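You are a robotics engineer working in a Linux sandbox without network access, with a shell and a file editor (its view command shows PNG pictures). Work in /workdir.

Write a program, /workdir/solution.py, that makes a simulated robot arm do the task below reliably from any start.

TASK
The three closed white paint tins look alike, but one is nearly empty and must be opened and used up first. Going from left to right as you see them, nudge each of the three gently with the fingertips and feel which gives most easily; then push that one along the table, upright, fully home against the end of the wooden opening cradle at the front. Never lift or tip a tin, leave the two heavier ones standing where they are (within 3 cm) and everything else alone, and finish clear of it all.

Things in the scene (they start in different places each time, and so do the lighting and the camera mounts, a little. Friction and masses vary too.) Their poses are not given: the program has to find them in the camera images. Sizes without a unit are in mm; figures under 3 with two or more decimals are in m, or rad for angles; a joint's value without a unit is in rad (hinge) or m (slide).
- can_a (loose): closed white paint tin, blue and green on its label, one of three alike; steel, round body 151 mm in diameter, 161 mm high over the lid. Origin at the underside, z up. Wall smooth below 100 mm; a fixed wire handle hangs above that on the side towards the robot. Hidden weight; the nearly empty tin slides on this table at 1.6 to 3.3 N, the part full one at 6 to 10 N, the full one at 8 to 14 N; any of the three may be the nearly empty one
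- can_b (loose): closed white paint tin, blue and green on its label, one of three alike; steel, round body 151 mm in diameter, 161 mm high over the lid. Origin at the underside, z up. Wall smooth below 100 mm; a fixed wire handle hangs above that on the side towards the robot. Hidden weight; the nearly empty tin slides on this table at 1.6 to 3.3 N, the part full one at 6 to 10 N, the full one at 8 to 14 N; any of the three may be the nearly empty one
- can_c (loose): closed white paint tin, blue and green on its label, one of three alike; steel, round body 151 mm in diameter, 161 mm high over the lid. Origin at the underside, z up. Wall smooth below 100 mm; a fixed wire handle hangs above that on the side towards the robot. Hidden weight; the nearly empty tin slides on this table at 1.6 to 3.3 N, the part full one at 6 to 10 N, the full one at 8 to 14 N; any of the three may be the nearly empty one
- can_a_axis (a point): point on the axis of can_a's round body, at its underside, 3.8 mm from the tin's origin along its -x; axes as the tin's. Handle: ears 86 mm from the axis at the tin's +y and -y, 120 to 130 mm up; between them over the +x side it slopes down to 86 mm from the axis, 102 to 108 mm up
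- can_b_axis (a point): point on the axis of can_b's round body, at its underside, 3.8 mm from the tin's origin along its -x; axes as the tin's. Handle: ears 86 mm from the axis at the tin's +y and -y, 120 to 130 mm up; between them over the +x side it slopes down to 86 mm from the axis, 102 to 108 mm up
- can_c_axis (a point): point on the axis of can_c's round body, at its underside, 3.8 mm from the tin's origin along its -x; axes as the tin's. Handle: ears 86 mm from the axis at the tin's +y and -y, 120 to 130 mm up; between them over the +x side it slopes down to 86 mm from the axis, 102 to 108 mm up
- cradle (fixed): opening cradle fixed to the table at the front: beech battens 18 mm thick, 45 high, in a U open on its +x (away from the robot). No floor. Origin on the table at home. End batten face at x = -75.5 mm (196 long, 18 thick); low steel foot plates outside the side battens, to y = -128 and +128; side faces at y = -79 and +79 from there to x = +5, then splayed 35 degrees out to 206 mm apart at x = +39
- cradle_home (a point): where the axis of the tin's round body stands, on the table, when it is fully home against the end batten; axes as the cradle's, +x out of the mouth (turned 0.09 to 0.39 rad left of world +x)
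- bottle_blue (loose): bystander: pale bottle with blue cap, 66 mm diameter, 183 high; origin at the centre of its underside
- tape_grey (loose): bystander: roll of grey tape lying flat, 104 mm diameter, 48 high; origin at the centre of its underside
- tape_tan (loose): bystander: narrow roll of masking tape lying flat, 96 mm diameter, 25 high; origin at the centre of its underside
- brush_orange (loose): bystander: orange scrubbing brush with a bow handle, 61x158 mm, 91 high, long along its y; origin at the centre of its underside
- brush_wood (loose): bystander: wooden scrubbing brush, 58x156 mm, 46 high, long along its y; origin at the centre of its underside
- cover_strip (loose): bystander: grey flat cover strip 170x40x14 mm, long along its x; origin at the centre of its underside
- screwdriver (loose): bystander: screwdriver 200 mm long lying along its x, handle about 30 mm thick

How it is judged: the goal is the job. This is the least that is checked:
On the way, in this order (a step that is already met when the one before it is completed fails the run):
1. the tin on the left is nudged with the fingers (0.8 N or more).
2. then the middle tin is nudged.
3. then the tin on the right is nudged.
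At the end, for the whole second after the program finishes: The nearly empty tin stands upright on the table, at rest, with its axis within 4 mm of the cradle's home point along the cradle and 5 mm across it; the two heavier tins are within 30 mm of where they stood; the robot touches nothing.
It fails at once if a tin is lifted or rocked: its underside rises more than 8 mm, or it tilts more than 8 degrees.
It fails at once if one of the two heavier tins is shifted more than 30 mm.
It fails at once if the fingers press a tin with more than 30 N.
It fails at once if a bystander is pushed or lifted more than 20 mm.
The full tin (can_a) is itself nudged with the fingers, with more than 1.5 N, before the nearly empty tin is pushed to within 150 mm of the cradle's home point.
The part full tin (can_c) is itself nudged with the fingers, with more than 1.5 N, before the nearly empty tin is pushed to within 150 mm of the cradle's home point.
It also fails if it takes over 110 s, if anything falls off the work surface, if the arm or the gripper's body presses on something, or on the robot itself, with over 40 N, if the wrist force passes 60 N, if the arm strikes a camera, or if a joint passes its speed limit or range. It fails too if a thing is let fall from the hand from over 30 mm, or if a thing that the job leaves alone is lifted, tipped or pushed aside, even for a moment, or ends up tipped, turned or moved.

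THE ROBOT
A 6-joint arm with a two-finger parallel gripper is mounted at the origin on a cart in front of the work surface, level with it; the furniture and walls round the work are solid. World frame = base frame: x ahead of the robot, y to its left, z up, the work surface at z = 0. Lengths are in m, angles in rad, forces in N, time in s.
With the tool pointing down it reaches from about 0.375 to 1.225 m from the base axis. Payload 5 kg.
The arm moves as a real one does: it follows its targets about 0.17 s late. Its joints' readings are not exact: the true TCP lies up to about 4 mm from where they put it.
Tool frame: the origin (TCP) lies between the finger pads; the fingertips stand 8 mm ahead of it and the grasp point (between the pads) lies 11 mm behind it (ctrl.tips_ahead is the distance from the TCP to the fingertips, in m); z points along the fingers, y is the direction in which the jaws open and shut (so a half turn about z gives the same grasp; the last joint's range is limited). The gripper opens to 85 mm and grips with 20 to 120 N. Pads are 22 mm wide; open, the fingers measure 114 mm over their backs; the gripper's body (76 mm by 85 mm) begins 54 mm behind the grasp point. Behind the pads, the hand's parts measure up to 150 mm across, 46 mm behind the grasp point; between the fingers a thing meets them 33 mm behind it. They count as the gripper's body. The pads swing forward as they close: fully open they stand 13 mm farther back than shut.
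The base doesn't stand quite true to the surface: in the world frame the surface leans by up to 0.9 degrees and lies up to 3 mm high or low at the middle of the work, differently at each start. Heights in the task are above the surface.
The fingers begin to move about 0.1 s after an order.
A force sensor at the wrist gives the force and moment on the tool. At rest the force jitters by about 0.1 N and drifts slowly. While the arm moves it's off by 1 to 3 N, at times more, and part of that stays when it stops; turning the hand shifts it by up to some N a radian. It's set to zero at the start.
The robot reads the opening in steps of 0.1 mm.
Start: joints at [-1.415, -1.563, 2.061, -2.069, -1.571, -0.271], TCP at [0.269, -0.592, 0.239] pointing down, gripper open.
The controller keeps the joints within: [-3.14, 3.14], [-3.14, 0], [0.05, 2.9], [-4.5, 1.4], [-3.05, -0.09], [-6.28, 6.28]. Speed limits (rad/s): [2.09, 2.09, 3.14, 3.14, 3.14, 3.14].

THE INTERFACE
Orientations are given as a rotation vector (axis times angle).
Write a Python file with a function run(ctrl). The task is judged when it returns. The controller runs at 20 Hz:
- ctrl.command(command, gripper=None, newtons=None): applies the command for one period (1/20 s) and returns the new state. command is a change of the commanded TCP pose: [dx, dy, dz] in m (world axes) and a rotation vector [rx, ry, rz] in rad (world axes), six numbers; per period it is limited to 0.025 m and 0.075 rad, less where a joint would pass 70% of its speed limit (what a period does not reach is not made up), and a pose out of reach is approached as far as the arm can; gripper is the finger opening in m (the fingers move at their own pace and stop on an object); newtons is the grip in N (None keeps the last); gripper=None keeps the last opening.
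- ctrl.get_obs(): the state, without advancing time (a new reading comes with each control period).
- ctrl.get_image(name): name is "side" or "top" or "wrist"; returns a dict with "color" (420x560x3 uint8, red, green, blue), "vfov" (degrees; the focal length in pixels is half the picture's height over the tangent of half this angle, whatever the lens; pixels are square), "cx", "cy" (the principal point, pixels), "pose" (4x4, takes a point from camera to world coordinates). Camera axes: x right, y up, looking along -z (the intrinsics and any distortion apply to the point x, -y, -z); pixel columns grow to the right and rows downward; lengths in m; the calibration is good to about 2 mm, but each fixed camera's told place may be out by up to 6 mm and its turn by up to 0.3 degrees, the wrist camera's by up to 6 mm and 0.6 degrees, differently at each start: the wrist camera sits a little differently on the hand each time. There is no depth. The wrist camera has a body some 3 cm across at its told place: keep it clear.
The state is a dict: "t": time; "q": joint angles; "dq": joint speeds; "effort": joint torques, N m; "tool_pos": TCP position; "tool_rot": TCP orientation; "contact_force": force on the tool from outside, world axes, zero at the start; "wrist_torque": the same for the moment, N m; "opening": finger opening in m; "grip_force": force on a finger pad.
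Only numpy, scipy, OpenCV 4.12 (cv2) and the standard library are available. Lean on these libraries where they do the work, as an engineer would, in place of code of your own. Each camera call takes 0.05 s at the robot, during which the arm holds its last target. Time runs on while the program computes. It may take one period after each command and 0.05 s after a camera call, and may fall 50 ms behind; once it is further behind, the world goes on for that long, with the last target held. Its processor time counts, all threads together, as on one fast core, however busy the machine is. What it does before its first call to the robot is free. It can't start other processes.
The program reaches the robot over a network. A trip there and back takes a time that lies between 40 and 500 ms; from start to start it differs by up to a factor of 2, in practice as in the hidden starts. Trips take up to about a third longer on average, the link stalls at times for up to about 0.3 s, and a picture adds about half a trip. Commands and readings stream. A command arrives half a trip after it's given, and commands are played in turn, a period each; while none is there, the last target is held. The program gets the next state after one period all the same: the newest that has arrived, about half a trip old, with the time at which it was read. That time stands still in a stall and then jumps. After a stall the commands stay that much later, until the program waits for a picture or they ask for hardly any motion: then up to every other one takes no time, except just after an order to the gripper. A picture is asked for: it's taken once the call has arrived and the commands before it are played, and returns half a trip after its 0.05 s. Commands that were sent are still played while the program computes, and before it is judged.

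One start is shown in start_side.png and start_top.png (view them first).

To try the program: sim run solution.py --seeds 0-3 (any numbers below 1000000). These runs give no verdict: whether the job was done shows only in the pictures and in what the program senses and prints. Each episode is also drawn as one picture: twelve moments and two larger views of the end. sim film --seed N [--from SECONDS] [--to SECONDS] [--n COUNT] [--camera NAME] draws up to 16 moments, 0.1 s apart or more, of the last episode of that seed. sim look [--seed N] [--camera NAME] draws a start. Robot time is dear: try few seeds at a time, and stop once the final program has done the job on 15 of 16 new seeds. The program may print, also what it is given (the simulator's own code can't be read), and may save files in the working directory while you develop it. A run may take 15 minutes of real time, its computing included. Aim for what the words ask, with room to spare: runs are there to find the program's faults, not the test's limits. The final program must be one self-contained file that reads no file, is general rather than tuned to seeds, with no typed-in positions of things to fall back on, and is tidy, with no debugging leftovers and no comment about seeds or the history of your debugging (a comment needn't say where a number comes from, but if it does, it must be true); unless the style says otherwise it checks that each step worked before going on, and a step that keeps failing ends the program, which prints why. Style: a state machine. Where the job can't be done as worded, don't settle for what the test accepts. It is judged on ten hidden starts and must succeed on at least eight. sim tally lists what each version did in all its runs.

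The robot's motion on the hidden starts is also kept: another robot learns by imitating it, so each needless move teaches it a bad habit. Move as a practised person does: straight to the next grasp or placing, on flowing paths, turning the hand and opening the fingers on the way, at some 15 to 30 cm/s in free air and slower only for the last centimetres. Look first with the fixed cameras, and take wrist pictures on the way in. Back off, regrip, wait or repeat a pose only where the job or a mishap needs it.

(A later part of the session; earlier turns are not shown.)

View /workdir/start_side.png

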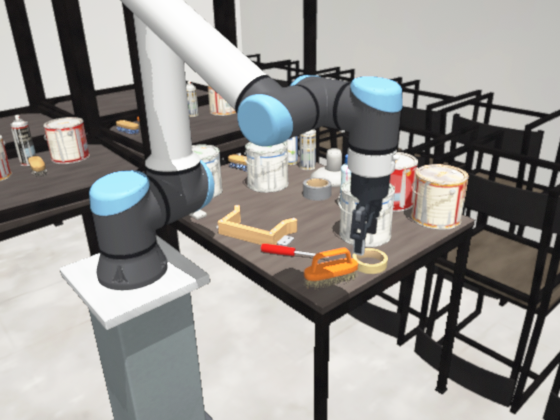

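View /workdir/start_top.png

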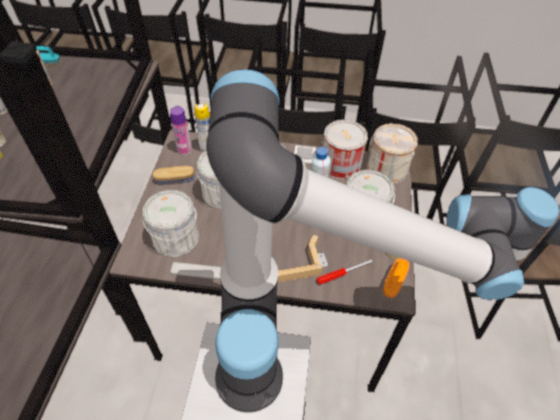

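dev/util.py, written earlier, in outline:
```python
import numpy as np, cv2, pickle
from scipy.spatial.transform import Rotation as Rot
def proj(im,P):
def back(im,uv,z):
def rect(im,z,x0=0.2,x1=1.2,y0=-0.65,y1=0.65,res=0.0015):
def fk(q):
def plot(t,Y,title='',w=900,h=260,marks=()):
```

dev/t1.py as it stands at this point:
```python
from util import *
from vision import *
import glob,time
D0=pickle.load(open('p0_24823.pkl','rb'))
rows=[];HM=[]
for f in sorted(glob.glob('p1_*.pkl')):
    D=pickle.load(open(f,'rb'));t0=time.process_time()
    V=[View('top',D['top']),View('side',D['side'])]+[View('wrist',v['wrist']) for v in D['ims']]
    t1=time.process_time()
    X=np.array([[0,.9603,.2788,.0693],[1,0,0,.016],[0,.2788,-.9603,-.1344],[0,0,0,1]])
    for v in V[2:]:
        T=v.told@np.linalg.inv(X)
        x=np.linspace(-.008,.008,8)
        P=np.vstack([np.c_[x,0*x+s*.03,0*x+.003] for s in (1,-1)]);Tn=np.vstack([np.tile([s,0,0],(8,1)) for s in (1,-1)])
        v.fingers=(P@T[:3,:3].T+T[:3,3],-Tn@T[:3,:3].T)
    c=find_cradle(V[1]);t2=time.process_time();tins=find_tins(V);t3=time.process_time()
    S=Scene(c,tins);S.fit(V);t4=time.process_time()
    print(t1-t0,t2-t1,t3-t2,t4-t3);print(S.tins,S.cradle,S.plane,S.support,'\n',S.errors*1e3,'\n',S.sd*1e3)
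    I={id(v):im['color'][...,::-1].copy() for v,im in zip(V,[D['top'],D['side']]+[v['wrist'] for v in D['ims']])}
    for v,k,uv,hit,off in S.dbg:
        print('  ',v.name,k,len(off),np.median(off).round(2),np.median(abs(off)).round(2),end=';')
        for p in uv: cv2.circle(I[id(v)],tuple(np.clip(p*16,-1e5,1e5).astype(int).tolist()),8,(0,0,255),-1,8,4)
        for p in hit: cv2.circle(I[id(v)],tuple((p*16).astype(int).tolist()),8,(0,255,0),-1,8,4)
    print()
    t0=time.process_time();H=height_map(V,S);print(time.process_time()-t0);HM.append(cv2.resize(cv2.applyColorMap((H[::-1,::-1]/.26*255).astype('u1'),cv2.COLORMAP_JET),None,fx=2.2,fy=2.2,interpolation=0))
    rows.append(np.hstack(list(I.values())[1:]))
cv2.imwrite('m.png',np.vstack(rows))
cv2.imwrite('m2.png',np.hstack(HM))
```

```bash
cd /workdir; cat > solution.py <<'E'
"""Find the nearly empty paint tin by nudging all three, then push it home into the cradle.

The hand leans back from the tin and touches it low down with both fingertips, which form a V that
keeps the tin centred. States: LOOK, SURVEY, NUDGE (three times), CHOOSE, PUSH (one or two strokes),
SEAT, CONFIRM; RELOCATE after a mishap. Lengths are in m, angles in rad, forces in N.
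"""
import itertools

import cv2
import numpy as np
from scipy.interpolate import BSpline, CubicSpline
from scipy.spatial.transform import Rotation

cv2.setNumThreads(1)

# Shapes of the things.
TIN_R, LID_R, TIN_H = 0.0755, 0.077, 0.161
HANDLE_R, HANDLE_TOP = 0.086, 0.132
CRADLE_H = 0.045
CRADLE_SIDE = [(-0.0755, 0.079), (0.005, 0.079), (0.039, 0.103), (0.0287, 0.1177), (-0.0007, 0.097), (-0.0935, 0.097)]
CRADLE = np.array(CRADLE_SIDE + [(x, -y) for x, y in reversed(CRADLE_SIDE)])  # anticlockwise outline
CRADLE_YAWS = np.arange(0.04, 0.45, 0.04)

# The work cell: the mapped area, the part of it that is table, and keep-out boxes
# (x0, y0, x1, y1, top) round the stacked furniture on the left.
MAP_LO, MAP_HI, CELL = np.array([0.10, -0.70]), np.array([1.00, 0.74]), 0.004
GRID = np.stack(np.meshgrid(*[np.arange(a, b, CELL) for a, b in zip(MAP_LO, MAP_HI)], indexing="ij"), -1)
TABLE_LO, TABLE_HI = np.array([0.29, -0.45]), np.array([0.93, 0.50])
TABLE_MID = (TABLE_LO + TABLE_HI) / 2
ON_TABLE = ((GRID > TABLE_LO) & (GRID < TABLE_HI)).all(-1)
FURNITURE = [(0.31, 0.52, 0.39, 0.60, 1.0), (0.45, 0.635, 0.54, 0.74, 1.0),
             (0.10, 0.51, 0.39, 0.74, 0.09), (0.45, 0.625, 1.00, 0.74, 0.13)]
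LEVELS = np.array([0.015, 0.03, 0.05, 0.07, 0.095, 0.135, 0.165, 0.2, 0.25, 1.0])
# Where the hand passes to overlook the right and the left half of the table: TCP, heading, tilt.
OVERLOOKS = [((0.57, -0.20, 0.42), -1.14, 0.10), ((0.52, 0.32, 0.42), -1.00, 0.07)]

# The hand, in the tool frame.
OPENING = 0.060
TIP = np.array([0.011, 0.0, 0.003])  # midway between the two pad corners that touch a tin
WRIST = np.array([0.0, 0.0, -0.281])
HAND = np.array([(0, s * y, z, r) for s in (1, -1) for y, z, r in
                 [(0.034, -0.008, 0.012), (0.038, -0.030, 0.015), (0.052, -0.055, 0.020), (0.050, -0.085, 0.022)]]
                + [(0, 0, -0.115, 0.043), (0, 0, -0.155, 0.043), (0, 0, -0.195, 0.048), (0, 0, -0.24, 0.05),
                   (*WRIST, 0.06), (0, 0, -0.305, 0.055), (0.069, 0.016, -0.134, 0.022)])  # covering spheres
WRIST_MIN_REACH = 0.37

# A hand pose is a 7-vector: the centre of the tin it faces, the fingertips' height, the direction it
# pushes in, its lean backwards and sideways, and the gap between the fingertips and that tin.
X, Y, Z, HEADING, TILT, ROLL, GAP = range(7)
PUSH_HEIGHT, PUSH_TILT, STAND_OFF = 0.050, 0.576, 0.015
ROLLS = (0.0, -0.25, 0.25, -0.45, 0.45)

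PERIOD = 0.05
FREE_SPEED, GLANCE_SPEED, PUSH_SPEED, TOUCH_SPEED = 0.28, 0.08, 0.10, 0.016
FREE_ACCEL, PUSH_ACCEL = 0.6, 0.15
TOUCH_FORCE, LIGHT_FORCE, SEAT_FORCE, JAM_FORCE, BUMP_FORCE = 0.8, 4.4, 3.5, 11.0, 15.0
SEAT_ZONE, SEAT_LEAD = 0.009, 0.002
MIN_TURN_RADIUS = 0.16
MAX_MISHAPS = 3


class Failure(Exception):
    """The job cannot go on."""


class Mishap(Exception):
    """A step did not work, but may after a fresh look."""


def unit(angle):
    return np.stack([np.cos(angle), np.sin(angle)], -1)


def bearing(xy):
    return np.arctan2(xy[..., 1], xy[..., 0])


def wrap(angle):
    return (angle + np.pi) % (2 * np.pi) - np.pi


def norm(vectors):
    return np.linalg.norm(vectors, axis=-1)


def lift(xy, z):
    xy = np.asarray(xy, float)
    return np.concatenate([xy, np.broadcast_to(z, xy.shape[:-1])[..., None]], -1)


def turned(xy, angle):
    c, s = np.cos(angle), np.sin(angle)
    return np.asarray(xy) @ np.array([[c, s], [-s, c]])


def sample(image, uv):
    return cv2.remap(image, np.ascontiguousarray(uv, np.float32), None, cv2.INTER_LINEAR)


def disc(radius):
    return cv2.getStructuringElement(cv2.MORPH_ELLIPSE, (2 * radius + 1,) * 2)


def map_pixels(xy):
    return np.round((np.asarray(xy) - MAP_LO) / CELL)[..., ::-1].astype(np.int32)


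# ------------------------------------------------------------------------------------ seeing

class View:
    """One picture with its camera, and its pixels sorted by colour relative to the table's."""

    def __init__(self, name, shot, camera_in_tool=None):
        self.name = name
        self.told = self.pose = np.array(shot["pose"])
        self.tool = self.told @ np.linalg.inv(camera_in_tool) if name == "wrist" else None
        rgb = cv2.GaussianBlur(shot["color"].astype(np.float32), (0, 0), 0.7) + 4
        self.size = np.array(rgb.shape[1::-1])
        self.focal = rgb.shape[0] / 2 / np.tan(np.radians(shot["vfov"]) / 2)
        self.centre = np.array([shot["cx"], shot["cy"]]) - 0.5
        r, g, b = cv2.split(rgb)
        red, yellow, light = cv2.log(r / g), cv2.log(g / b), cv2.log(g)
        uv = self.project(lift(GRID[ON_TABLE][None, ::7], 0))
        seen = np.stack([sample(c, uv).ravel() for c in (red, yellow, light)], 1)
        brown = seen[(seen[:, 0] > 0.06) & (seen[:, 0] < 0.25) & (seen[:, 1] < 0.25) & (seen[:, 2] > 4)]
        if len(brown) < 30:
            raise Failure(f"the {name} camera does not show the table")
        red0, yellow0, light0 = np.median(brown, 0).tolist()
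        red, yellow, light = red - red0, yellow - yellow0, light - light0
        self.table, self.white, self.green, self.beech, self.lit = (mask.astype(np.float32) for mask in (
            (red > -0.045) & (red < 0.12) & (yellow > -0.04) & (yellow < 0.09) & (light > -0.95) & (light < 0.3),
            (red < -0.05) & (abs(yellow + 0.04) < 0.12) & (light > -0.6),
            (red < -0.17) & (yellow > 0.02) & (light > -0.5),
            (red > -0.15) & (red < 0.25) & (yellow > 0.15) & (yellow < 0.7) & (light > -0.6),
            light > -0.75))
        # For each kind of outline: a signal that falls across it, and what lies inside and outside.
        self.cues = {"tin": (g * float(np.exp(red0)) - r, self.white, self.table),
                     "cradle": (g - b * float(np.exp(yellow0)), self.beech, self.table),
                     "pads": (-g, 1 - self.lit, self.lit)}

    def to_camera(self, points):
        return (points - self.pose[:3, 3]) @ self.pose[:3, :3]

    def project(self, points):
        c = self.to_camera(points)
        return self.centre + self.focal * c[..., :2] * (1, -1) / np.maximum(-c[..., 2:], 1e-3)

    def plan(self, image, z):
        """The image laid onto the map grid at height z."""
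        corners = TABLE_MID + 0.02 * np.array([[-1, -1], [1, -1], [1, 1], [-1, 1]])
        warp = cv2.getPerspectiveTransform(np.float32((corners - MAP_LO)[:, ::-1] / CELL),
                                           np.float32(self.project(lift(corners, z))))
        return cv2.warpPerspective(image, warp, GRID.shape[1::-1], flags=cv2.INTER_LINEAR | cv2.WARP_INVERSE_MAP)

    def edges(self, kind, points, tangents, reach):
        """Search across an outline for its edge. Returns which points have one, its offset in pixels,
        and how fast a shift of the point in the camera frame takes up that offset."""
        uv = self.project(points)
        along = self.project(points + 1e-3 * tangents) - uv
        normal = along[:, ::-1] * (-1, 1) / (norm(along)[:, None] + 1e-9)
        c = self.to_camera(points)
        scale = self.focal / np.maximum(-c[:, 2], 1e-3)
        span = np.clip(reach * np.median(scale), 2.5, 30) + 3
        steps = np.arange(-span, span, 0.5)
        profile, inside, outside = (sample(image, uv[:, None] + steps[:, None] * normal[:, None])
                                    for image in self.cues[kind])
        fall = np.clip(profile[:, 5:-7] - profile[:, 7:-5], 0, None)
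        fall *= (inside[:, :-12] > 0.5) & (outside[:, 12:] > 0.5)
        weight = fall * (abs(np.arange(fall.shape[1]) - fall.argmax(1)[:, None]) <= 2)
        offset = weight @ steps[6:-6] / (weight.sum(1) + 1e-9)
        found = (fall.max(1) > 1.5) & ((uv > 5) & (uv < self.size - 6)).all(1)
        flat = normal * (1, -1)
        return found, offset, scale[:, None] * lift(flat, (flat * c[:, :2]).sum(1) * scale / self.focal)


def find_cradle(views):
    """Rough x, y and yaw of the cradle: the best match of its outline to what is beech from foot to top."""
    seen = np.max([v.plan(v.beech, 0.006) * v.plan(v.beech, CRADLE_H - 0.006) for v in views], 0)
    seen = cv2.GaussianBlur(seen * ON_TABLE, (0, 0), 1)
    half, best, pose = 36, 0.45, None
    for yaw in CRADLE_YAWS:
        shape = np.zeros((2 * half + 1,) * 2, np.float32)
        cv2.fillPoly(shape, [map_pixels(MAP_LO + turned(CRADLE, yaw)) + half], 1)
        shape = shape / shape.sum() - (1 - shape) / (1 - shape).sum()
        _, score, _, (j, i) = cv2.minMaxLoc(cv2.matchTemplate(seen, shape, cv2.TM_CCORR))
        if score > best:
            best, pose = score, np.r_[GRID[i + half, j + half], yaw]
    return pose


def find_lids(views):
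    """Rough centres of up to three lids, left to right. A lid is a white disc with a green smear."""
    radius = np.hypot(*np.mgrid[-16:17, -16:17]) * CELL
    middle, ring = np.float32(radius < 0.028), np.float32((radius > 0.036) & (radius < 0.062))
    score = np.zeros(GRID.shape[:2], np.float32)
    for view in views:
        green = cv2.filter2D(view.plan(view.green, TIN_H), -1, middle / middle.sum())
        white = cv2.filter2D(view.plan(view.white, TIN_H), -1, ring / ring.sum())
        score = np.maximum(score, cv2.GaussianBlur(green, (0, 0), 2) * white * (white > 0.6) * ON_TABLE)
    lids = []
    while len(lids) < 3 and score.max() > 0.13:
        lids.append(GRID[np.unravel_index(score.argmax(), score.shape)])
        score[norm(GRID - lids[-1]) < 1.8 * TIN_R] = 0
    return sorted(lids, key=lambda lid: -lid[1])


class Scene:
    """Tins, cradle, table plane and the cameras' errors, fitted together to outlines in the pictures."""

    CAMERAS = ("wrist", "top", "side")

    def __init__(self, tins, cradle):
        self.state = np.r_[np.ravel(tins), cradle, np.zeros(21)]
        self.tins, self.cradle = self.state[:6].reshape(3, 2), self.state[6:9]
        self.plane, self.errors = self.state[9:12], self.state[12:].reshape(3, 6)
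        self.covariance = np.diag(np.r_[[0.1] * 9, 0.002, 0.008, 0.008, [0.003] * 3, [0.005] * 3,
                                        ([0.003] * 3 + [0.0025] * 3) * 2] ** 2)

    def height(self, xy):
        return self.plane[0] + (xy - TABLE_MID) @ self.plane[1:]

    def move_tin(self, k, xy, spread=0.01):
        self.tins[k] = xy
        self.covariance[2 * k:2 * k + 2, 2 * k:2 * k + 2] += spread ** 2 * np.eye(2)

    def from_home(self, k):
        """Where tin k stands in the cradle's frame."""
        return turned(self.tins[k] - self.cradle[:2], -self.cradle[2])

    def cradle_corners(self):
        return self.cradle[:2] + turned(CRADLE, self.cradle[2])

    def correct(self, view):
        error, shift = self.errors[self.CAMERAS.index(view.name)], np.eye(4)
        shift[:3, :3], shift[:3, 3] = Rotation.from_rotvec(error[3:]).as_matrix(), error[:3]
        view.pose = view.told @ shift

    def tin_outline(self, view, k):
        """Points on the silhouette (near foot, far rim) and the outline's direction at each."""
        angles = np.linspace(0, 2 * np.pi, 72, endpoint=False)
        facing = unit(angles) @ (view.pose[:2, 3] - self.tins[k]) > TIN_R
        xy = self.tins[k] + np.where(facing, TIN_R, LID_R)[:, None] * unit(angles)
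        return lift(xy, np.where(facing, 0.001, TIN_H - 0.001)), lift(unit(angles + np.pi / 2), 0)

    def cradle_outline(self, view):
        corners, points, tangents = self.cradle_corners(), [], []
        for a, b in zip(corners, np.roll(corners, -1, 0)):
            along = (b - a) / norm(b - a)
            xy = a + np.arange(0.005, norm(b - a) - 0.004, 0.008)[:, None] * along
            facing = (view.pose[:2, 3] - xy) @ (along[1], -along[0]) > 0
            points.append(lift(xy, np.where(facing, 0, CRADLE_H)))
            tangents.append(np.tile(lift(along, 0), (len(xy), 1)))
        return np.vstack(points), np.vstack(tangents)

    @staticmethod
    def pad_outline(view):
        """The tip edges of the two pads, which tie the wrist camera to the hand."""
        side, x = np.repeat([1, -1], 8), np.tile(np.linspace(-0.007, 0.007, 8), 2)
        points = lift(np.c_[x, side * OPENING / 2], TIP[2])
        return points @ view.tool[:3, :3].T + view.tool[:3, 3], -side[:, None] * view.tool[:3, 0]

    def measure(self, view, thing, reach):
        """Edge offsets of one thing (tins 0 to 2, cradle 3, pads 4), their Jacobian and their spread."""
        if thing == 4:
            kind, (world, tangents), reach = "pads", self.pad_outline(view), min(reach, 0.008)
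        else:
            kind = "cradle" if thing == 3 else "tin"
            points, tangents = self.cradle_outline(view) if thing == 3 else self.tin_outline(view, thing)
            xy, z = points[:, :2], points[:, 2:]
            world = lift(xy - z * self.plane[1:], z[:, 0] + self.height(xy))
        found, offset, gradient = view.edges(kind, world, tangents, reach)
        rows = np.zeros((len(found), len(self.state)))
        camera = 12 + 6 * self.CAMERAS.index(view.name)
        rows[:, camera:camera + 6] = -np.c_[gradient, np.cross(view.to_camera(world), gradient)]
        if thing < 4:
            g = gradient @ view.pose[:3, :3].T
            rows[:, 2 * thing:2 * thing + 2] = g[:, :2]
            rows[:, 9:12] = np.c_[g[:, 2], g[:, 2:] * (xy - TABLE_MID) - g[:, :2] * z]
            if thing == 3:
                rows[:, 8] = np.cross(lift(xy - self.cradle[:2], 0), g)[:, 2]
        found &= found.sum() >= 6
        return rows[found], offset[found], np.maximum(0.7, 0.2 * reach * norm(gradient))[found]

    def fit(self, views):
        """Robust iterated Kalman update. Returns how many edge points bear out each tin and the cradle."""
        self.covariance[12:15, 12:15] += 0.001 ** 2 * np.eye(3)  # the arm's error differs from pose to pose
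        before, prior = self.state.copy(), np.linalg.inv(self.covariance)
        for reach in (0.025, 0.014, 0.007, 0.004):
            parts, support = [], np.zeros(5, int)
            for view in views:
                self.correct(view)
                for thing in range(5 if view.name == "wrist" else 4):
                    parts.append(self.measure(view, thing, reach))
                    support[thing] += (abs(parts[-1][1]) < 3).sum()
            rows, offsets, spreads = (np.concatenate(part) for part in zip(*parts))
            step = np.zeros_like(before)
            for _ in range(5):
                weighted = rows.T / (1 + ((offsets - rows @ step) / spreads) ** 2) / (3 * spreads) ** 2
                information = weighted @ rows + prior
                step = np.linalg.solve(information, weighted @ offsets - prior @ (self.state - before))
            self.state += step
        self.covariance = np.linalg.inv(information)
        for view in views:
            self.correct(view)
        return support[:4]


def map_clutter(views, scene):
    """Heights of everything on the table but the tins and the cradle. A cell counts if no camera sees
    bare table there and the wrist camera sees something; its height is where the table shows again."""
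    bare = [cv2.morphologyEx(view.table, cv2.MORPH_OPEN, disc(2)) for view in views]
    heights = np.full(GRID.shape[:2], LEVELS[-2])
    for z in np.r_[LEVELS[-3::-1], 0]:
        heights[np.max([view.plan(mask, z) for view, mask in zip(views, bare)], 0) > 0.5] = z
    rim = (HANDLE_R + 0.008) * unit(np.linspace(0, 2 * np.pi, 24))
    shown = np.zeros(GRID.shape[:2], np.uint8)
    for view in (v for v in views if v.name == "wrist"):
        things = (1 - view.table) * cv2.erode(view.lit, disc(3))
        for tin in scene.tins:
            corners = view.project(np.vstack([lift(tin + rim, z) for z in (0, TIN_H)]))
            cv2.fillConvexPoly(things, cv2.convexHull(np.int32(np.clip(corners, -5000, 5000))), 0)
        shown |= (view.plan(cv2.morphologyEx(things, cv2.MORPH_OPEN, disc(2)), 0) > 0.5) & (heights > 0)
    keep = cv2.dilate(shown * ON_TABLE, disc(7)) * ON_TABLE
    for tin in scene.tins:
        cv2.circle(keep, map_pixels(tin).tolist(), round((HANDLE_R + 0.008) / CELL), 0, -1)
    cv2.polylines(keep, [map_pixels(scene.cradle_corners())], True, 0, 7)
    return heights * cv2.morphologyEx(np.uint8(keep * heights > 0), cv2.MORPH_OPEN, disc(1))


# ---------------------------------------------------------------------------------- planning

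def hand_pose(xy, z, heading, tilt=PUSH_TILT, roll=0.0, gap=0.0):
    xy = np.asarray(xy, float)
    return np.stack(np.broadcast_arrays(xy[..., 0], xy[..., 1], z, heading, tilt, roll, gap), -1)


def tool_frames(poses):
    """TCP positions and rotation matrices of hand poses."""
    angles = poses[..., [HEADING, ROLL, TILT]].reshape(-1, 3) * (1, 1, -1)
    rotations = Rotation.from_euler("ZXY", angles).as_matrix().reshape(poses.shape[:-1] + (3, 3)) * (1, -1, -1)
    behind = np.sqrt(TIN_R ** 2 - (OPENING / 2 * np.cos(poses[..., ROLL])) ** 2) + poses[..., GAP]
    tips = lift(poses[..., :2] - behind[..., None] * unit(poses[..., HEADING]), poses[..., Z])
    return tips - rotations @ TIP, rotations


def pose_at(tcp, heading, tilt):
    """The hand pose that puts the TCP at a point in free air."""
    pose = hand_pose((0, 0), 0, heading, tilt, gap=0.04)
    pose[:3] = tcp - tool_frames(pose)[0]
    return pose


def changed(pose, **fields):
    pose = pose.copy()
    for name, value in fields.items():
        pose[{"z": Z, "tilt": TILT, "roll": ROLL, "gap": GAP}[name]] = value
    return pose


def spline(controls, count=120):
    """A smooth path guided by control poses (second last axis), from the first to the last."""
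    n = controls.shape[-2]
    knots = np.r_[0, 0, 0, np.linspace(0, 1, n - 2), 1, 1, 1]
    return BSpline(knots, np.eye(n), 3)(np.linspace(0, 1, count)) @ controls


def crowding(clearance, wanted):
    """Cost of passing closer than wanted, over the last axis."""
    short = (np.clip(wanted - clearance, 0, None) / wanted) ** 2
    return short.max(-1) + 2 * short.mean(-1)


class Planner:
    """Chooses among candidate paths by the room they leave. The tin being pushed is no obstacle."""

    def __init__(self, scene, clutter, pushed=None):
        self.scene = scene
        heights = clutter.copy()
        for x0, y0, x1, y1, top in FURNITURE:
            (j0, i0), (j1, i1) = map_pixels([(x0, y0), (x1, y1)])
            heights[i0:i1 + 1, j0:j1 + 1] = np.maximum(heights[i0:i1 + 1, j0:j1 + 1], top)
        cradle = cv2.fillPoly(np.zeros(heights.shape, np.uint8), [map_pixels(scene.cradle_corners())], 1)
        heights = np.maximum(heights, cradle * CRADLE_H)
        self.tins = [tin.copy() for k, tin in enumerate(scene.tins) if k != pushed]
        self.layers = [(top, CELL * cv2.distanceTransform(np.uint8(heights <= low + 1e-6), cv2.DIST_L2, 5))
                       for low, top in zip(np.r_[0, LEVELS], LEVELS)]

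    def clearance(self, points):
        flat = points.reshape(-1, points.shape[-2], 3).astype(np.float32)
        uv = np.clip((flat[..., :2] - MAP_LO) / CELL, 0, np.array(GRID.shape[:2]) - 1)[..., ::-1].astype(np.float32)
        z = flat[..., 2]
        gaps = [(top, sample(field, uv)) for top, field in self.layers]
        for x, y in self.tins:
            distance = cv2.magnitude(flat[..., 0] - float(x), flat[..., 1] - float(y))
            gaps += [(HANDLE_TOP, np.maximum(distance - HANDLE_R, 0)), (TIN_H, np.maximum(distance - LID_R, 0))]
        squares = [gap ** 2 + np.maximum(z - float(top), 0) ** 2 for top, gap in gaps]
        return np.sqrt(np.min(squares, 0)).reshape(points.shape[:-1])

    def hand_room(self, poses):
        positions, rotations = tool_frames(poses)
        centres = positions[..., None, :] + HAND[:, :3] @ np.swapaxes(rotations, -1, -2)
        reach = norm((positions + rotations @ WRIST)[..., :2]) - WRIST_MIN_REACH
        return np.minimum((self.clearance(centres) - HAND[:, 3]).min(-1), reach)

    def tin_room(self, poses):
        return self.clearance(lift(poses[..., :2], 0)) - TIN_R

    def nudge(self, k, heading):
        """The stand-off pose for nudging tin k, turned little from the present heading."""
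        tin = self.scene.tins[k]
        turns, rolls = np.array(list(itertools.product(np.arange(-0.7, 0.71, 0.1), ROLLS))).T
        headings = heading + turns
        pressed = hand_pose(tin + 0.01 * unit(headings), PUSH_HEIGHT + self.scene.height(tin), headings, roll=rolls)
        waiting = hand_pose(tin, pressed[:, Z], headings, roll=rolls, gap=STAND_OFF)
        room = self.hand_room(np.stack([waiting + 0.01 * np.eye(7)[GAP], pressed], 1))
        cost = (crowding(room, 0.035) + 0.3 * crowding(self.tin_room(pressed[:, None]), 0.02)
                + 0.3 * abs(turns) + 0.6 * abs(rolls))
        best = cost.argmin()
        if room[best].min() < 0.002:
            raise Failure("there is no room for the hand beside a tin")
        return waiting[best]

    def transfer(self, start, goal):
        """A flowing free-air path to a stand-off pose: back off, rise as far as needed, come in level."""
        turn = wrap(goal[HEADING] - start[HEADING])
        turns = [turn] if abs(turn) < 2.2 else [turn, turn - 2 * np.pi * np.sign(turn)]
        candidates = []
        for turn, top, back in itertools.product(turns, np.arange(0, 0.25, 0.03), (0.025, 0.045, 0.07)):
            end = goal.copy()
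            end[HEADING] = start[HEADING] + turn
            high = goal[Z] + top
            candidates.append([start, changed(start, gap=max(start[GAP], 0.7 * back), z=start[Z] + 0.04 * top),
                               changed(0.92 * start + 0.08 * end, gap=back, z=max(high, 0.8 * start[Z])),
                               changed(0.08 * start + 0.92 * end, gap=back, z=high),
                               changed(end, gap=STAND_OFF + 0.4 * back, z=goal[Z] + 0.04 * top), end])
        candidates = np.array(candidates)
        paths = spline(candidates, 40)
        room = self.hand_room(paths)
        length = norm(np.diff(tool_frames(paths)[0], axis=1)).sum(1)
        wanted = np.minimum(0.025, 0.004 + 0.3 * (np.minimum(norm(paths - paths[:, :1]), norm(paths - paths[:, -1:]))))
        best = (0.5 * crowding(room, wanted) + length).argmin()
        if room[best].min() < min(0, room[best, 0], room[best, -1]) - 0.002:
            raise Failure("there is no free path for the hand")
        return spline(candidates[best])

    def curves(self, options, count):
        """Pushes along cubic curves. An option is start x, y, heading, end x, y, heading, roll at the start.
        The hand turns a little ahead of the path, which keeps the tin in the V."""
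        a, first, b, last, roll = options[:, :2], options[:, 2], options[:, 3:5], options[:, 5], options[:, 6:]
        arm = norm(b - a)[:, None] / 3
        controls = np.stack([a, a + arm * unit(first), b - arm * unit(last), b], 1)
        xy, s = spline(controls, count), np.linspace(0, 1, count)
        ahead = s + 0.4 * s * (1 - s)
        tangent = np.c_[(1 - ahead) ** 2, 2 * ahead * (1 - ahead), ahead ** 2] @ np.diff(controls, axis=1)
        heading = first[:, None] + wrap(bearing(tangent) - first[:, None])
        return hand_pose(xy, PUSH_HEIGHT + self.scene.height(xy), heading, roll=roll * np.cos(np.pi / 2 * s) ** 2)

    def rate(self, options):
        """Cost and least room of each push."""
        poses = self.curves(options, 14)
        steps = norm(np.diff(poses[..., :2], axis=1))
        bend = abs(np.diff(poses[..., HEADING], axis=1)) / (steps + 1e-6) * MIN_TURN_RADIUS
        tin, hand = self.tin_room(poses), self.hand_room(poses)
        cost = (crowding(tin, 0.022) + crowding(hand, 0.03) + 3 * crowding(2 - bend, 1) + 0.3 * (bend ** 2).mean(1)
                + steps.sum(1) + 0.4 * abs(options[:, 6]))
        return cost, np.minimum(tin[:, 1:-1].min(1) + 0.003, hand.min(1))

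    def push(self, k):
        """The next stroke for tin k and whether it ends in the cradle. If one stroke would bend too
        sharply or crowd something, it ends before the mouth, to be followed by one from behind."""
        tin, home, yaw = self.scene.tins[k], self.scene.cradle[:2], self.scene.cradle[2]
        inward, (depth, across) = yaw - np.pi, self.scene.from_home(k)
        end = home + SEAT_ZONE * unit(yaw)
        if depth < 0.06 and abs(across) < 0.03:
            start = home + max(depth, SEAT_ZONE + 0.001) * unit(yaw) + across * unit(yaw + np.pi / 2)
            xy = np.linspace(start, end, 30)
            return hand_pose(xy, PUSH_HEIGHT + self.scene.height(xy), inward), True
        mouth = home + 0.035 * unit(yaw)

        def entries(start):
            return [(*start, bearing(mouth - start) + a, *mouth, inward + b, 0)
                    for a in np.arange(-0.45, 0.46, 0.15) for b in (-0.2, 0, 0.2)]

        stages = [home + turned((x, y), yaw) for x in (0.10, 0.12, 0.14) for y in (-0.015, 0, 0.015)]
        direct = np.array(entries(tin))
        cost, room = self.rate(direct)
        best, final = cost.argmin(), True
        option, least, price = direct[best], room[best], cost[best]
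        if norm(tin - stages[4]) > 0.07:
            onward = self.rate(np.array([entries(stage) for stage in stages]).reshape(-1, 7))[0]
            staged = np.array([(*tin, bearing(stage - tin) + a, *stage, bearing(stage - tin) + b, roll)
                               for stage in stages for a in (-0.2, 0, 0.2, 0.35) for b in (-0.3, 0, 0.3) for roll in ROLLS])
            cost, room = self.rate(staged)
            cost = (cost.reshape(len(stages), -1) + onward.reshape(len(stages), -1).min(1)[:, None]).ravel() + 0.5
            if cost.min() < price:
                option, least, final = staged[cost.argmin()], room[cost.argmin()], False
        if least < 0:
            raise Failure("there is no free way for the tin to the cradle")
        path = self.curves(option[None], 80)[0]
        if final:
            last = hand_pose(end, path[-1, Z], path[-1, HEADING] + 0.5 * wrap(inward - path[-1, HEADING]))
            path = np.vstack([path, np.linspace(path[-1], last, 12)[1:]])
        return path, final


# ------------------------------------------------------------------------------------ moving

class Arm:
    """Streams hand poses to the controller and keeps the readings."""

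    def __init__(self, ctrl):
        self.ctrl = ctrl
        self.readings = [ctrl.get_obs()]
        self.position = np.array(self.readings[0]["tool_pos"])
        self.rotation = Rotation.from_rotvec(self.readings[0]["tool_rot"]).as_matrix()
        self.pose = pose_at(self.position, bearing(self.rotation[:, 0]), 0)
        self.speed = 0.0

    def step(self, pose):
        position, rotation = tool_frames(pose)
        turn = Rotation.from_matrix(rotation @ self.rotation.T).as_rotvec()
        reading = self.ctrl.command(np.r_[position - self.position, turn], gripper=OPENING)
        self.pose, self.position, self.rotation = pose.copy(), position, rotation
        if reading["t"] > self.readings[-1]["t"]:
            self.readings.append(reading)

    def hold(self, seconds):
        until, self.speed = self.readings[-1]["t"] + seconds, 0.0
        while self.readings[-1]["t"] < until:
            self.step(self.pose)

    def forces(self, count):
        return np.array([reading["contact_force"] for reading in self.readings[-count:]])

    def lags(self, count):
        """How far the latest readings are behind the commanded pose, along the heading."""
        positions = np.array([reading["tool_pos"] for reading in self.readings[-count:]])
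        return (self.position - positions)[:, :2] @ unit(self.pose[HEADING])

    def resistance(self, zero, count=3):
        return (zero - self.forces(count))[:, :2] @ unit(self.pose[HEADING])

    def follow(self, path, speed=FREE_SPEED, end_speed=0.0, accel=FREE_ACCEL, watch=None):
        """Run along a path with limited speed and acceleration, calling watch after every period."""
        positions, rotations = tool_frames(path)
        moves = np.diff(positions, axis=0)
        turns = Rotation.from_matrix(rotations[1:] @ np.swapaxes(rotations[:-1], 1, 2)).magnitude()
        wrist = norm(np.diff(positions + rotations @ WRIST, axis=0))
        steps = np.max([norm(moves), 0.23 * turns, 0.75 * wrist], 0) + 1e-9
        marks = np.r_[0, np.cumsum(steps)]
        bend = norm(np.diff(moves / steps[:, None], axis=0)) / steps[1:] + 1e-9
        limits = np.r_[speed, np.clip(np.sqrt(FREE_ACCEL / bend), min(0.04, speed), speed), end_speed]
        limits = np.sqrt(np.minimum.accumulate((limits ** 2 + 2 * accel * marks)[::-1])[::-1] - 2 * accel * marks + 1e-12)
        done = 0.0
        while done < marks[-1]:
            allowed = np.sqrt(np.interp(done + self.speed * PERIOD / 2, marks, limits ** 2))
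            self.speed = min(self.speed + accel * PERIOD, max(allowed, 0.01))
            done = min(done + self.speed * PERIOD, marks[-1])
            self.step(np.array([np.interp(done, marks, column) for column in path.T]))
            (watch or self.watch_bumps)()
        self.speed = min(self.speed, end_speed)

    def watch_bumps(self):
        if self.lags(1)[0] > -1e-4 - 0.0 and self.pose[GAP] < 0.005:
            return
        if self.pose[GAP] > 0.012 and norm(self.forces(3)).min() > BUMP_FORCE and self.pose[Z] > 0.08:
            raise Failure("the hand bumped into something")

    def touch(self):
        """Creep in from the stand-off until the fingertips meet the tin.
        Returns the force reading in free air and the gap at which the tin was met."""
        first = len(self.readings)
        while self.pose[GAP] > -0.022:
            self.speed = TOUCH_SPEED
            self.step(changed(self.pose, gap=self.pose[GAP] - min(TOUCH_SPEED * PERIOD, max(0.007 - self.lags(1)[0], 0.0002))))
            count = len(self.readings) - first + 2
            gaps = self.pose[GAP] + self.lags(count)
            if gaps[-1] > 0.007:
                continue
            zero = np.median(self.forces(count)[:max(count - 4, 1)][-14:], 0)
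            felt = self.resistance(zero)
            if felt.mean() > TOUCH_FORCE and felt[1:].min() > TOUCH_FORCE:
                return zero, gaps[-2]
        raise Mishap("the fingertips found no tin where it was seen")

    def settle_on_tin(self):
        """Restate the pose as touching the tin where the hand has now put it."""
        self.pose[:2] -= self.pose[GAP] * unit(self.pose[HEADING])
        self.pose[GAP] = 0
        return self.pose[:2].copy()

    def withdraw(self):
        """Back away from the tin and rise until the wrist camera overlooks it."""
        pose, away = self.pose, max(self.pose[GAP], 0.03)
        self.follow(spline(np.array([pose, changed(pose, gap=0.7 * away), changed(pose, gap=away, z=pose[Z] + 0.05),
                                     changed(pose, gap=away, z=max(pose[Z], 0.24), tilt=0.35)])))


# ----------------------------------------------------------------------------------- the job

class Job:
    """The state machine: each state method does its step, checks it and returns the next state."""

    def __init__(self, ctrl):
        self.ctrl, self.arm = ctrl, Arm(ctrl)
        self.camera_in_tool = np.eye(4)
        self.camera_in_tool[:3] = [[0, 0.9603, 0.2788, 0.0693], [1, 0, 0, 0.016], [0, 0.2788, -0.9603, -0.1344]]
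        self.views, self.cradle, self.scene, self.clutter = [], None, None, None
        self.to_nudge, self.sliding_forces, self.compared = [0, 1, 2], np.zeros(3), False
        self.tin, self.resume, self.mishaps, self.strokes = 0, None, 0, 0

    def run(self):
        state = self.look
        while state:
            try:
                state = state()
            except Mishap as mishap:
                self.mishaps += 1
                if self.mishaps > MAX_MISHAPS:
                    self.arm.withdraw()
                    raise Failure(f"it keeps going wrong: {mishap}")
                print(f"Looking again: {mishap}.")
                state = self.relocate

    def view(self, name):
        return View(name, self.ctrl.get_image(name), self.camera_in_tool)

    def planner(self, pushed=None):
        return Planner(self.scene, self.clutter, pushed)

    def look(self):
        """Find the cradle with the fixed cameras."""
        self.views = [self.view("side"), self.view("top")]
        self.cradle = find_cradle(self.views)
        if self.cradle is None:
            raise Failure("the cradle is not to be seen")
        return self.survey

    def survey(self):
        """Cross the table towards the left tin, taking a wrist picture over each half."""
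        stops = np.array([self.arm.pose] + [pose_at(*overlook) for overlook in OVERLOOKS])
        route = CubicSpline([0, 1, 2], stops, bc_type="natural")
        for leg, end_speed in enumerate((GLANCE_SPEED, 0.0)):
            self.arm.follow(route(np.linspace(leg, leg + 1, 60)), end_speed=end_speed)
            self.views.append(self.view("wrist"))
        lids = find_lids(self.views[1:])
        if len(lids) < 3:
            self.views += [self.view("top"), self.view("side")]
            lids = find_lids(self.views[1:])
        if len(lids) < 3:
            raise Failure(f"only {len(lids)} of the three tins can be seen")
        self.scene = Scene(lids, self.cradle)
        if self.scene.fit(self.views).min() < 25:
            raise Failure("the outlines of the tins and the cradle do not match the pictures")
        self.clutter = map_clutter(self.views, self.scene)
        return self.nudge

    def nudge(self):
        """Slide the next tin a few millimetres and note the force it takes."""
        self.tin, self.resume = self.to_nudge[0], self.nudge
        pose = self.planner(self.tin).nudge(self.tin, self.arm.pose[HEADING])
        self.arm.follow(self.planner().transfer(self.arm.pose, pose), end_speed=TOUCH_SPEED)
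        zero, _ = self.arm.touch()
        self.arm.hold(0.25)
        force = np.median(self.arm.resistance(zero, 6))
        if force < TOUCH_FORCE:
            raise Mishap("the touch on a tin did not last")
        self.scene.move_tin(self.tin, self.arm.settle_on_tin(), 0.004)
        self.sliding_forces[self.tin] = force
        self.to_nudge.pop(0)
        return self.nudge if self.to_nudge else self.choose

    def choose(self):
        """Take the tin that gave most easily; if two felt alike, feel those two once more."""
        order = np.argsort(self.sliding_forces)
        lightest, second = self.sliding_forces[order[:2]]
        print("Sliding forces, left to right: {:.1f}, {:.1f}, {:.1f} N.".format(*self.sliding_forces))
        if lightest < LIGHT_FORCE and second > 1.25 * lightest:
            self.tin = order[0]
            return self.push
        if self.compared:
            self.arm.withdraw()
            raise Failure("no tin is clearly the nearly empty one")
        self.to_nudge, self.compared = sorted(order[:2]), True
        return self.nudge

    def push(self):
        """One stroke: get behind the tin, meet it gently and push it along the planned path."""
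        self.resume = self.push
        self.strokes += 1
        if self.strokes > 6:
            self.arm.withdraw()
            raise Failure("the tin does not get to the cradle")
        path, final = self.planner(self.tin).push(self.tin)
        self.arm.follow(self.planner().transfer(self.arm.pose, changed(path[0], gap=STAND_OFF)), end_speed=TOUCH_SPEED)
        path[:, HEADING] += self.arm.pose[HEADING] - path[0, HEADING]
        zero, _ = self.arm.touch()
        self.arm.settle_on_tin()
        ahead = (path[:, :2] - self.arm.pose[:2]) @ unit(path[0, HEADING]) > 0.001

        def watch():
            self.scene.tins[self.tin] = self.arm.pose[:2]
            if self.arm.resistance(zero, 2).min() > JAM_FORCE:
                raise Mishap("the tin jammed")

        if ahead.sum() > 1:
            path = path[ahead.argmax():]
            path[:, :2] += np.linspace(1, 0, len(path))[:, None] * (self.arm.pose[:2] - path[0, :2])
            self.arm.follow(path, PUSH_SPEED, 0.008 if final else 0.0, PUSH_ACCEL, watch)
        if final:
            return self.seat
        self.scene.move_tin(self.tin, self.arm.pose[:2])
        if self.scene.fit([self.view("side")])[self.tin] < 8:
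            raise Mishap("the tin is not where it was pushed to")
        return self.push

    def seat(self):
        """Ease the tin against the end batten. The command never leads the reading by much, which
        bounds the force however late the readings come."""
        arm, home, yaw = self.arm, self.scene.cradle[:2], self.scene.cradle[2]
        sliding = np.median(arm.forces(10), 0)
        while arm.resistance(sliding, 1)[0] < SEAT_FORCE:
            if (arm.pose[:2] - home) @ unit(yaw) < -0.015:
                raise Mishap("the end batten was not felt")
            pose = arm.pose.copy()
            pose[:2] -= np.clip(SEAT_LEAD - arm.lags(1)[0], 0, 0.0004) * unit(yaw)
            arm.step(pose)
        arm.speed = 0.02
        self.scene.move_tin(self.tin, arm.pose[:2])
        return self.confirm

    def confirm(self):
        """Get clear and check from above that the tin is home."""
        self.arm.withdraw()
        support = self.scene.fit([self.view("wrist")])
        depth, across = self.scene.from_home(self.tin)
        if support[self.tin] < 8 or depth > 0.005 or abs(across) > 0.008:
            raise Mishap("the tin is not home")
        print(f"The {('left', 'middle', 'right')[self.tin]} tin is home "
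              f"(seen {1000 * depth:.1f} mm along and {1000 * across:.1f} mm across from the home point).")
        return None

    def relocate(self):
        """After a mishap, find the tin in hand again from above and resume."""
        if self.arm.pose[Z] < 0.2:
            self.arm.withdraw()
        views = [self.view(name) for name in ("wrist", "top", "side")]
        others = np.delete(self.scene.tins, self.tin, 0)
        lids = [lid for lid in find_lids(views[:2]) if norm(others - lid).min() > TIN_R]
        self.scene.move_tin(self.tin, lids[0] if lids else self.scene.tins[self.tin], 0.05)
        if self.scene.fit(views)[self.tin] < 15:
            raise Failure("the tin cannot be found again")
        return self.resume


def run(ctrl):
    try:
        Job(ctrl).run()
    except Failure as failure:
        print(f"Stopped: {failure}.")
E
python3 - <<'E'
s=open('/workdir/solution.py').read()
s=s.replace('''        if self.lags(1)[0] > -1e-4 - 0.0 and self.pose[GAP] < 0.005:
            return
        if self.pose[GAP] > 0.012 and norm(self.forces(3)).min() > BUMP_FORCE and self.pose[Z] > 0.08:
            raise''','''        if self.readings[-1]["t"] > self.touching_until and norm(self.forces(3)).min() > BUMP_FORCE:
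            raise''')
s=s.replace('''        self.speed = 0.0

    def step''','''        self.speed, self.touching_until = 0.0, 0.0

    def step''')
s=s.replace('''            self.readings.append(reading)
''','''            self.readings.append(reading)
        if pose[GAP] < 0.004:
            self.touching_until = reading["t"] + 1.0
''')
open('/workdir/solution.py','w').write(s)
E
cd dev; cat > t2.py <<'E'
import sys;sys.path.insert(0,'..')
from util import *
import solution as S,glob,time
from solution import *
CT=np.eye(4);CT[:3]=[[0, 0.9603, 0.2788, 0.0693], [1, 0, 0, 0.016], [0, 0.2788, -0.9603, -0.1344]]
def ikstep(q,p,R):
    for _ in range(8):
        F=fk(q);T=F[-1]@np.array([[0,1,0,0],[-1,0,0,0],[0,0,1,.1645],[0,0,0,1]])
        e=np.r_[p-T[:3,3],Rot.from_matrix(R@T[:3,:3].T).as_rotvec()]
        if abs(e).max()<1e-5:break
        Fs=[np.eye(4)]+F[:-1];J=np.array([np.r_[np.cross(f[:3,2],T[:3,3]-f[:3,3]),f[:3,2]] for f in Fs]).T
        q=q+np.linalg.solve(J,e)
    return q
class Fake:
    def __init__(s,o): s.o=dict(o);s.q=o['q'].copy();s.p=o['tool_pos'].copy();s.R=Rot.from_rotvec(o['tool_rot']);s.Q=[s.q];s.t=0;s.mx=np.zeros(2)
    def get_obs(s): return dict(s.o)
    def command(s,c,gripper=None):
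        s.p=s.p+c[:3];s.R=Rot.from_rotvec(c[3:])*s.R;s.q=ikstep(s.q,s.p,s.R.as_matrix());s.Q.append(s.q);s.t+=.05;s.mx=np.maximum(s.mx,[norm(c[:3]),norm(c[3:])])
        return dict(s.o,t=s.t,tool_pos=s.p)
def draw(sc,cl,paths):
    k=3;im=cv2.resize(cv2.applyColorMap((cl[::-1,::-1]/.26*255).astype('u1'),cv2.COLORMAP_JET),None,fx=k,fy=k,interpolation=0)
    px=lambda p:((np.array(cl.shape)-(np.asarray(p)[...,:2]-MAP_LO)/CELL-.5)[...,::-1]*k).astype('i4')
    for t in sc: cv2.circle(im,px(t).tolist(),int(TIN_R/CELL*k),(255,255,255),1)
    for x0,y0,x1,y1,top in FURNITURE[:2]: cv2.rectangle(im,px((x0,y0)).tolist(),px((x1,y1)).tolist(),(0,0,0),-1)
    for kind,p in paths:
        if kind=='cradle': cv2.polylines(im,[px(p)],True,(0,200,255));continue
        pos,R=tool_frames(p);cv2.polylines(im,[px(pos)],False,(0,255,0) if kind=='t' else (255,0,255))
        if kind=='p':
            for i in np.linspace(0,len(p)-1,5).astype(int):
                cv2.circle(im,px(p[i]).tolist(),int(TIN_R/CELL*k),(255,200,0),1);cv2.line(im,px(pos[i]).tolist(),px(pos[i]+R[i]@WRIST).tolist(),(200,200,200))
    return im[30:-60,30:-120]
def simulate(views,o,verbose=True,jit=None):
  ims=[]
  for light in range(3):
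    t0=time.process_time();cr=find_cradle(views[:2]);sc=Scene(find_lids(views[1:]),cr);sup=sc.fit(views);t1=time.process_time();cl=map_clutter(views,sc)
    if light==0: print('fit',t1-t0,time.process_time()-t1,sup,sc.tins.ravel(),sc.cradle,sc.plane)
    for v in views: v.pose=v.told
    if jit is not None: sc.state[:9]+=jit
    t00=sc.tins.copy()
    f=Fake(o);arm=Arm(f);paths=[('cradle',sc.cradle_corners())]
    route=CubicSpline([0,1,2],np.array([arm.pose]+[pose_at(*o) for o in OVERLOOKS]),bc_type='natural')
    for leg in (0,1): arm.follow(route(np.linspace(leg,leg+1,60)))
    def tr(goal):
        t0=time.process_time();P=Planner(sc,cl);p=P.transfer(arm.pose,goal);dt=time.process_time()-t0;paths.append(('t',p));t=f.t;arm.follow(p)
        return 'T[%.1fs top %.2f gap %.3f room %.3f mid %.3f cpu %.2f]'%(f.t-t,p[10:,Z].max(),p[:,GAP].max(),P.hand_room(p).min(),P.hand_room(p)[25:-25].min(),dt)
    for k in range(3):
        t0=time.process_time();P=Planner(sc,cl,k);p=P.nudge(k,arm.pose[HEADING]);dt=time.process_time()-t0;m=tr(p)
        if light==0: print(' nudge',k,p[3:6],'room %.3f cpu %.2f'%(P.hand_room(p[None])[0],dt),m)
        arm.follow(np.linspace(arm.pose,changed(arm.pose,gap=-.008),5));sc.move_tin(k,arm.settle_on_tin())
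    for n in range(4):
        t0=time.process_time();P=Planner(sc,cl,light);p,fin=P.push(light);dt=time.process_time()-t0;m=tr(changed(p[0],gap=STAND_OFF))
        p[:,HEADING]+=arm.pose[HEADING]-p[0,HEADING];arm.follow(np.linspace(arm.pose,p[0],5))
        arm.follow(p,PUSH_SPEED,0,PUSH_ACCEL);paths.append(('p',p));sc.move_tin(light,p[-1,:2])
        b=abs(np.diff(p[:,3]))/norm(np.diff(p[:,:2],axis=0))
        print('  push',light,fin,'h',p[[0,-1],3].round(2),'roll',p[0,5],'end',sc.from_home(light).round(3),'R %.2f tin %.3f hand %.3f cpu %.2f'%(1/(b.max()+1e-3),P.tin_room(p[None,:78]).min(),P.hand_room(p).min(),dt),m)
        if fin:break
    arm.withdraw()
    Q=np.array(f.Q)
    if verbose: print('   t %.1f'%f.t,'q',Q.min(0).round(2),Q.max(0).round(2),'dq',(abs(np.diff(Q,axis=0)).max(0)*20/[2.09,2.09,3.14,3.14,3.14,3.14]).round(2),f.mx)
    ims.append(cv2.resize(draw(t00,cl,paths),None,fx=.7,fy=.7,interpolation=cv2.INTER_AREA))
  return np.hstack(ims)
if __name__=='__main__':
    o=pickle.load(open('p0_24823.pkl','rb'))['obs'];rows=[]
    for fn in ['p2.pkl']+sorted(glob.glob('p1_*.pkl'))[1:]:
        D=pickle.load(open(fn,'rb'))
        rows.append(simulate([View('side',D['side']),View('top',D['top'])]+[View('wrist',v['wrist'],CT) for v in D['ims']],o))
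    cv2.imwrite('m.png',np.vstack(rows))
E
OPENBLAS_NUM_THREADS=1 python3 t2.py
```

View /workdir/dev/m.png

```text
fit 0.10322181799999997 0.029734437000000002 [152 115 104 211] [ 0.4442  0.3126  0.674   0.2341  0.6329 -0.2944] [ 0.4206 -0.0228  0.2413] [ 0.0006 -0.0079 -0.0052]
 nudge 0 [-0.8    0.576  0.25 ] room 0.044 cpu 0.01 T[2.1s top 0.42 gap 0.045 room 0.007 mid 0.021 cpu 0.01]
Traceback (most recent call last):
  File "/workdir/dev/t2.py", line 66, in <module>
    rows.append(simulate([View('side',D['side']),View('top',D['top'])]+[View('wrist',v['wrist'],CT) for v in D['ims']],o))
                ~~~~~~~~^^^^^^^^^^^^^^^^^^^^^^^^^^^^^^^^^^^^^^^^^^^^^^^^^^^^^^^^^^^^^^^^^^^^^^^^^^^^^^^^^^^^^^^^^^^^^^^^^
  File "/workdir/dev/t2.py", line 47, in simulate
    t0=time.process_time();P=Planner(sc,cl,k);p=P.nudge(k,arm.pose[HEADING]);dt=time.process_time()-t0;m=tr(p)
                                                ~~~~~~~^^^^^^^^^^^^^^^^^^^^^
  File "/workdir/dev/../solution.py", line 420, in nudge
    raise Failure("there is no room for the hand beside a tin")
solution.Failure: there is no room for the hand beside a tin
```

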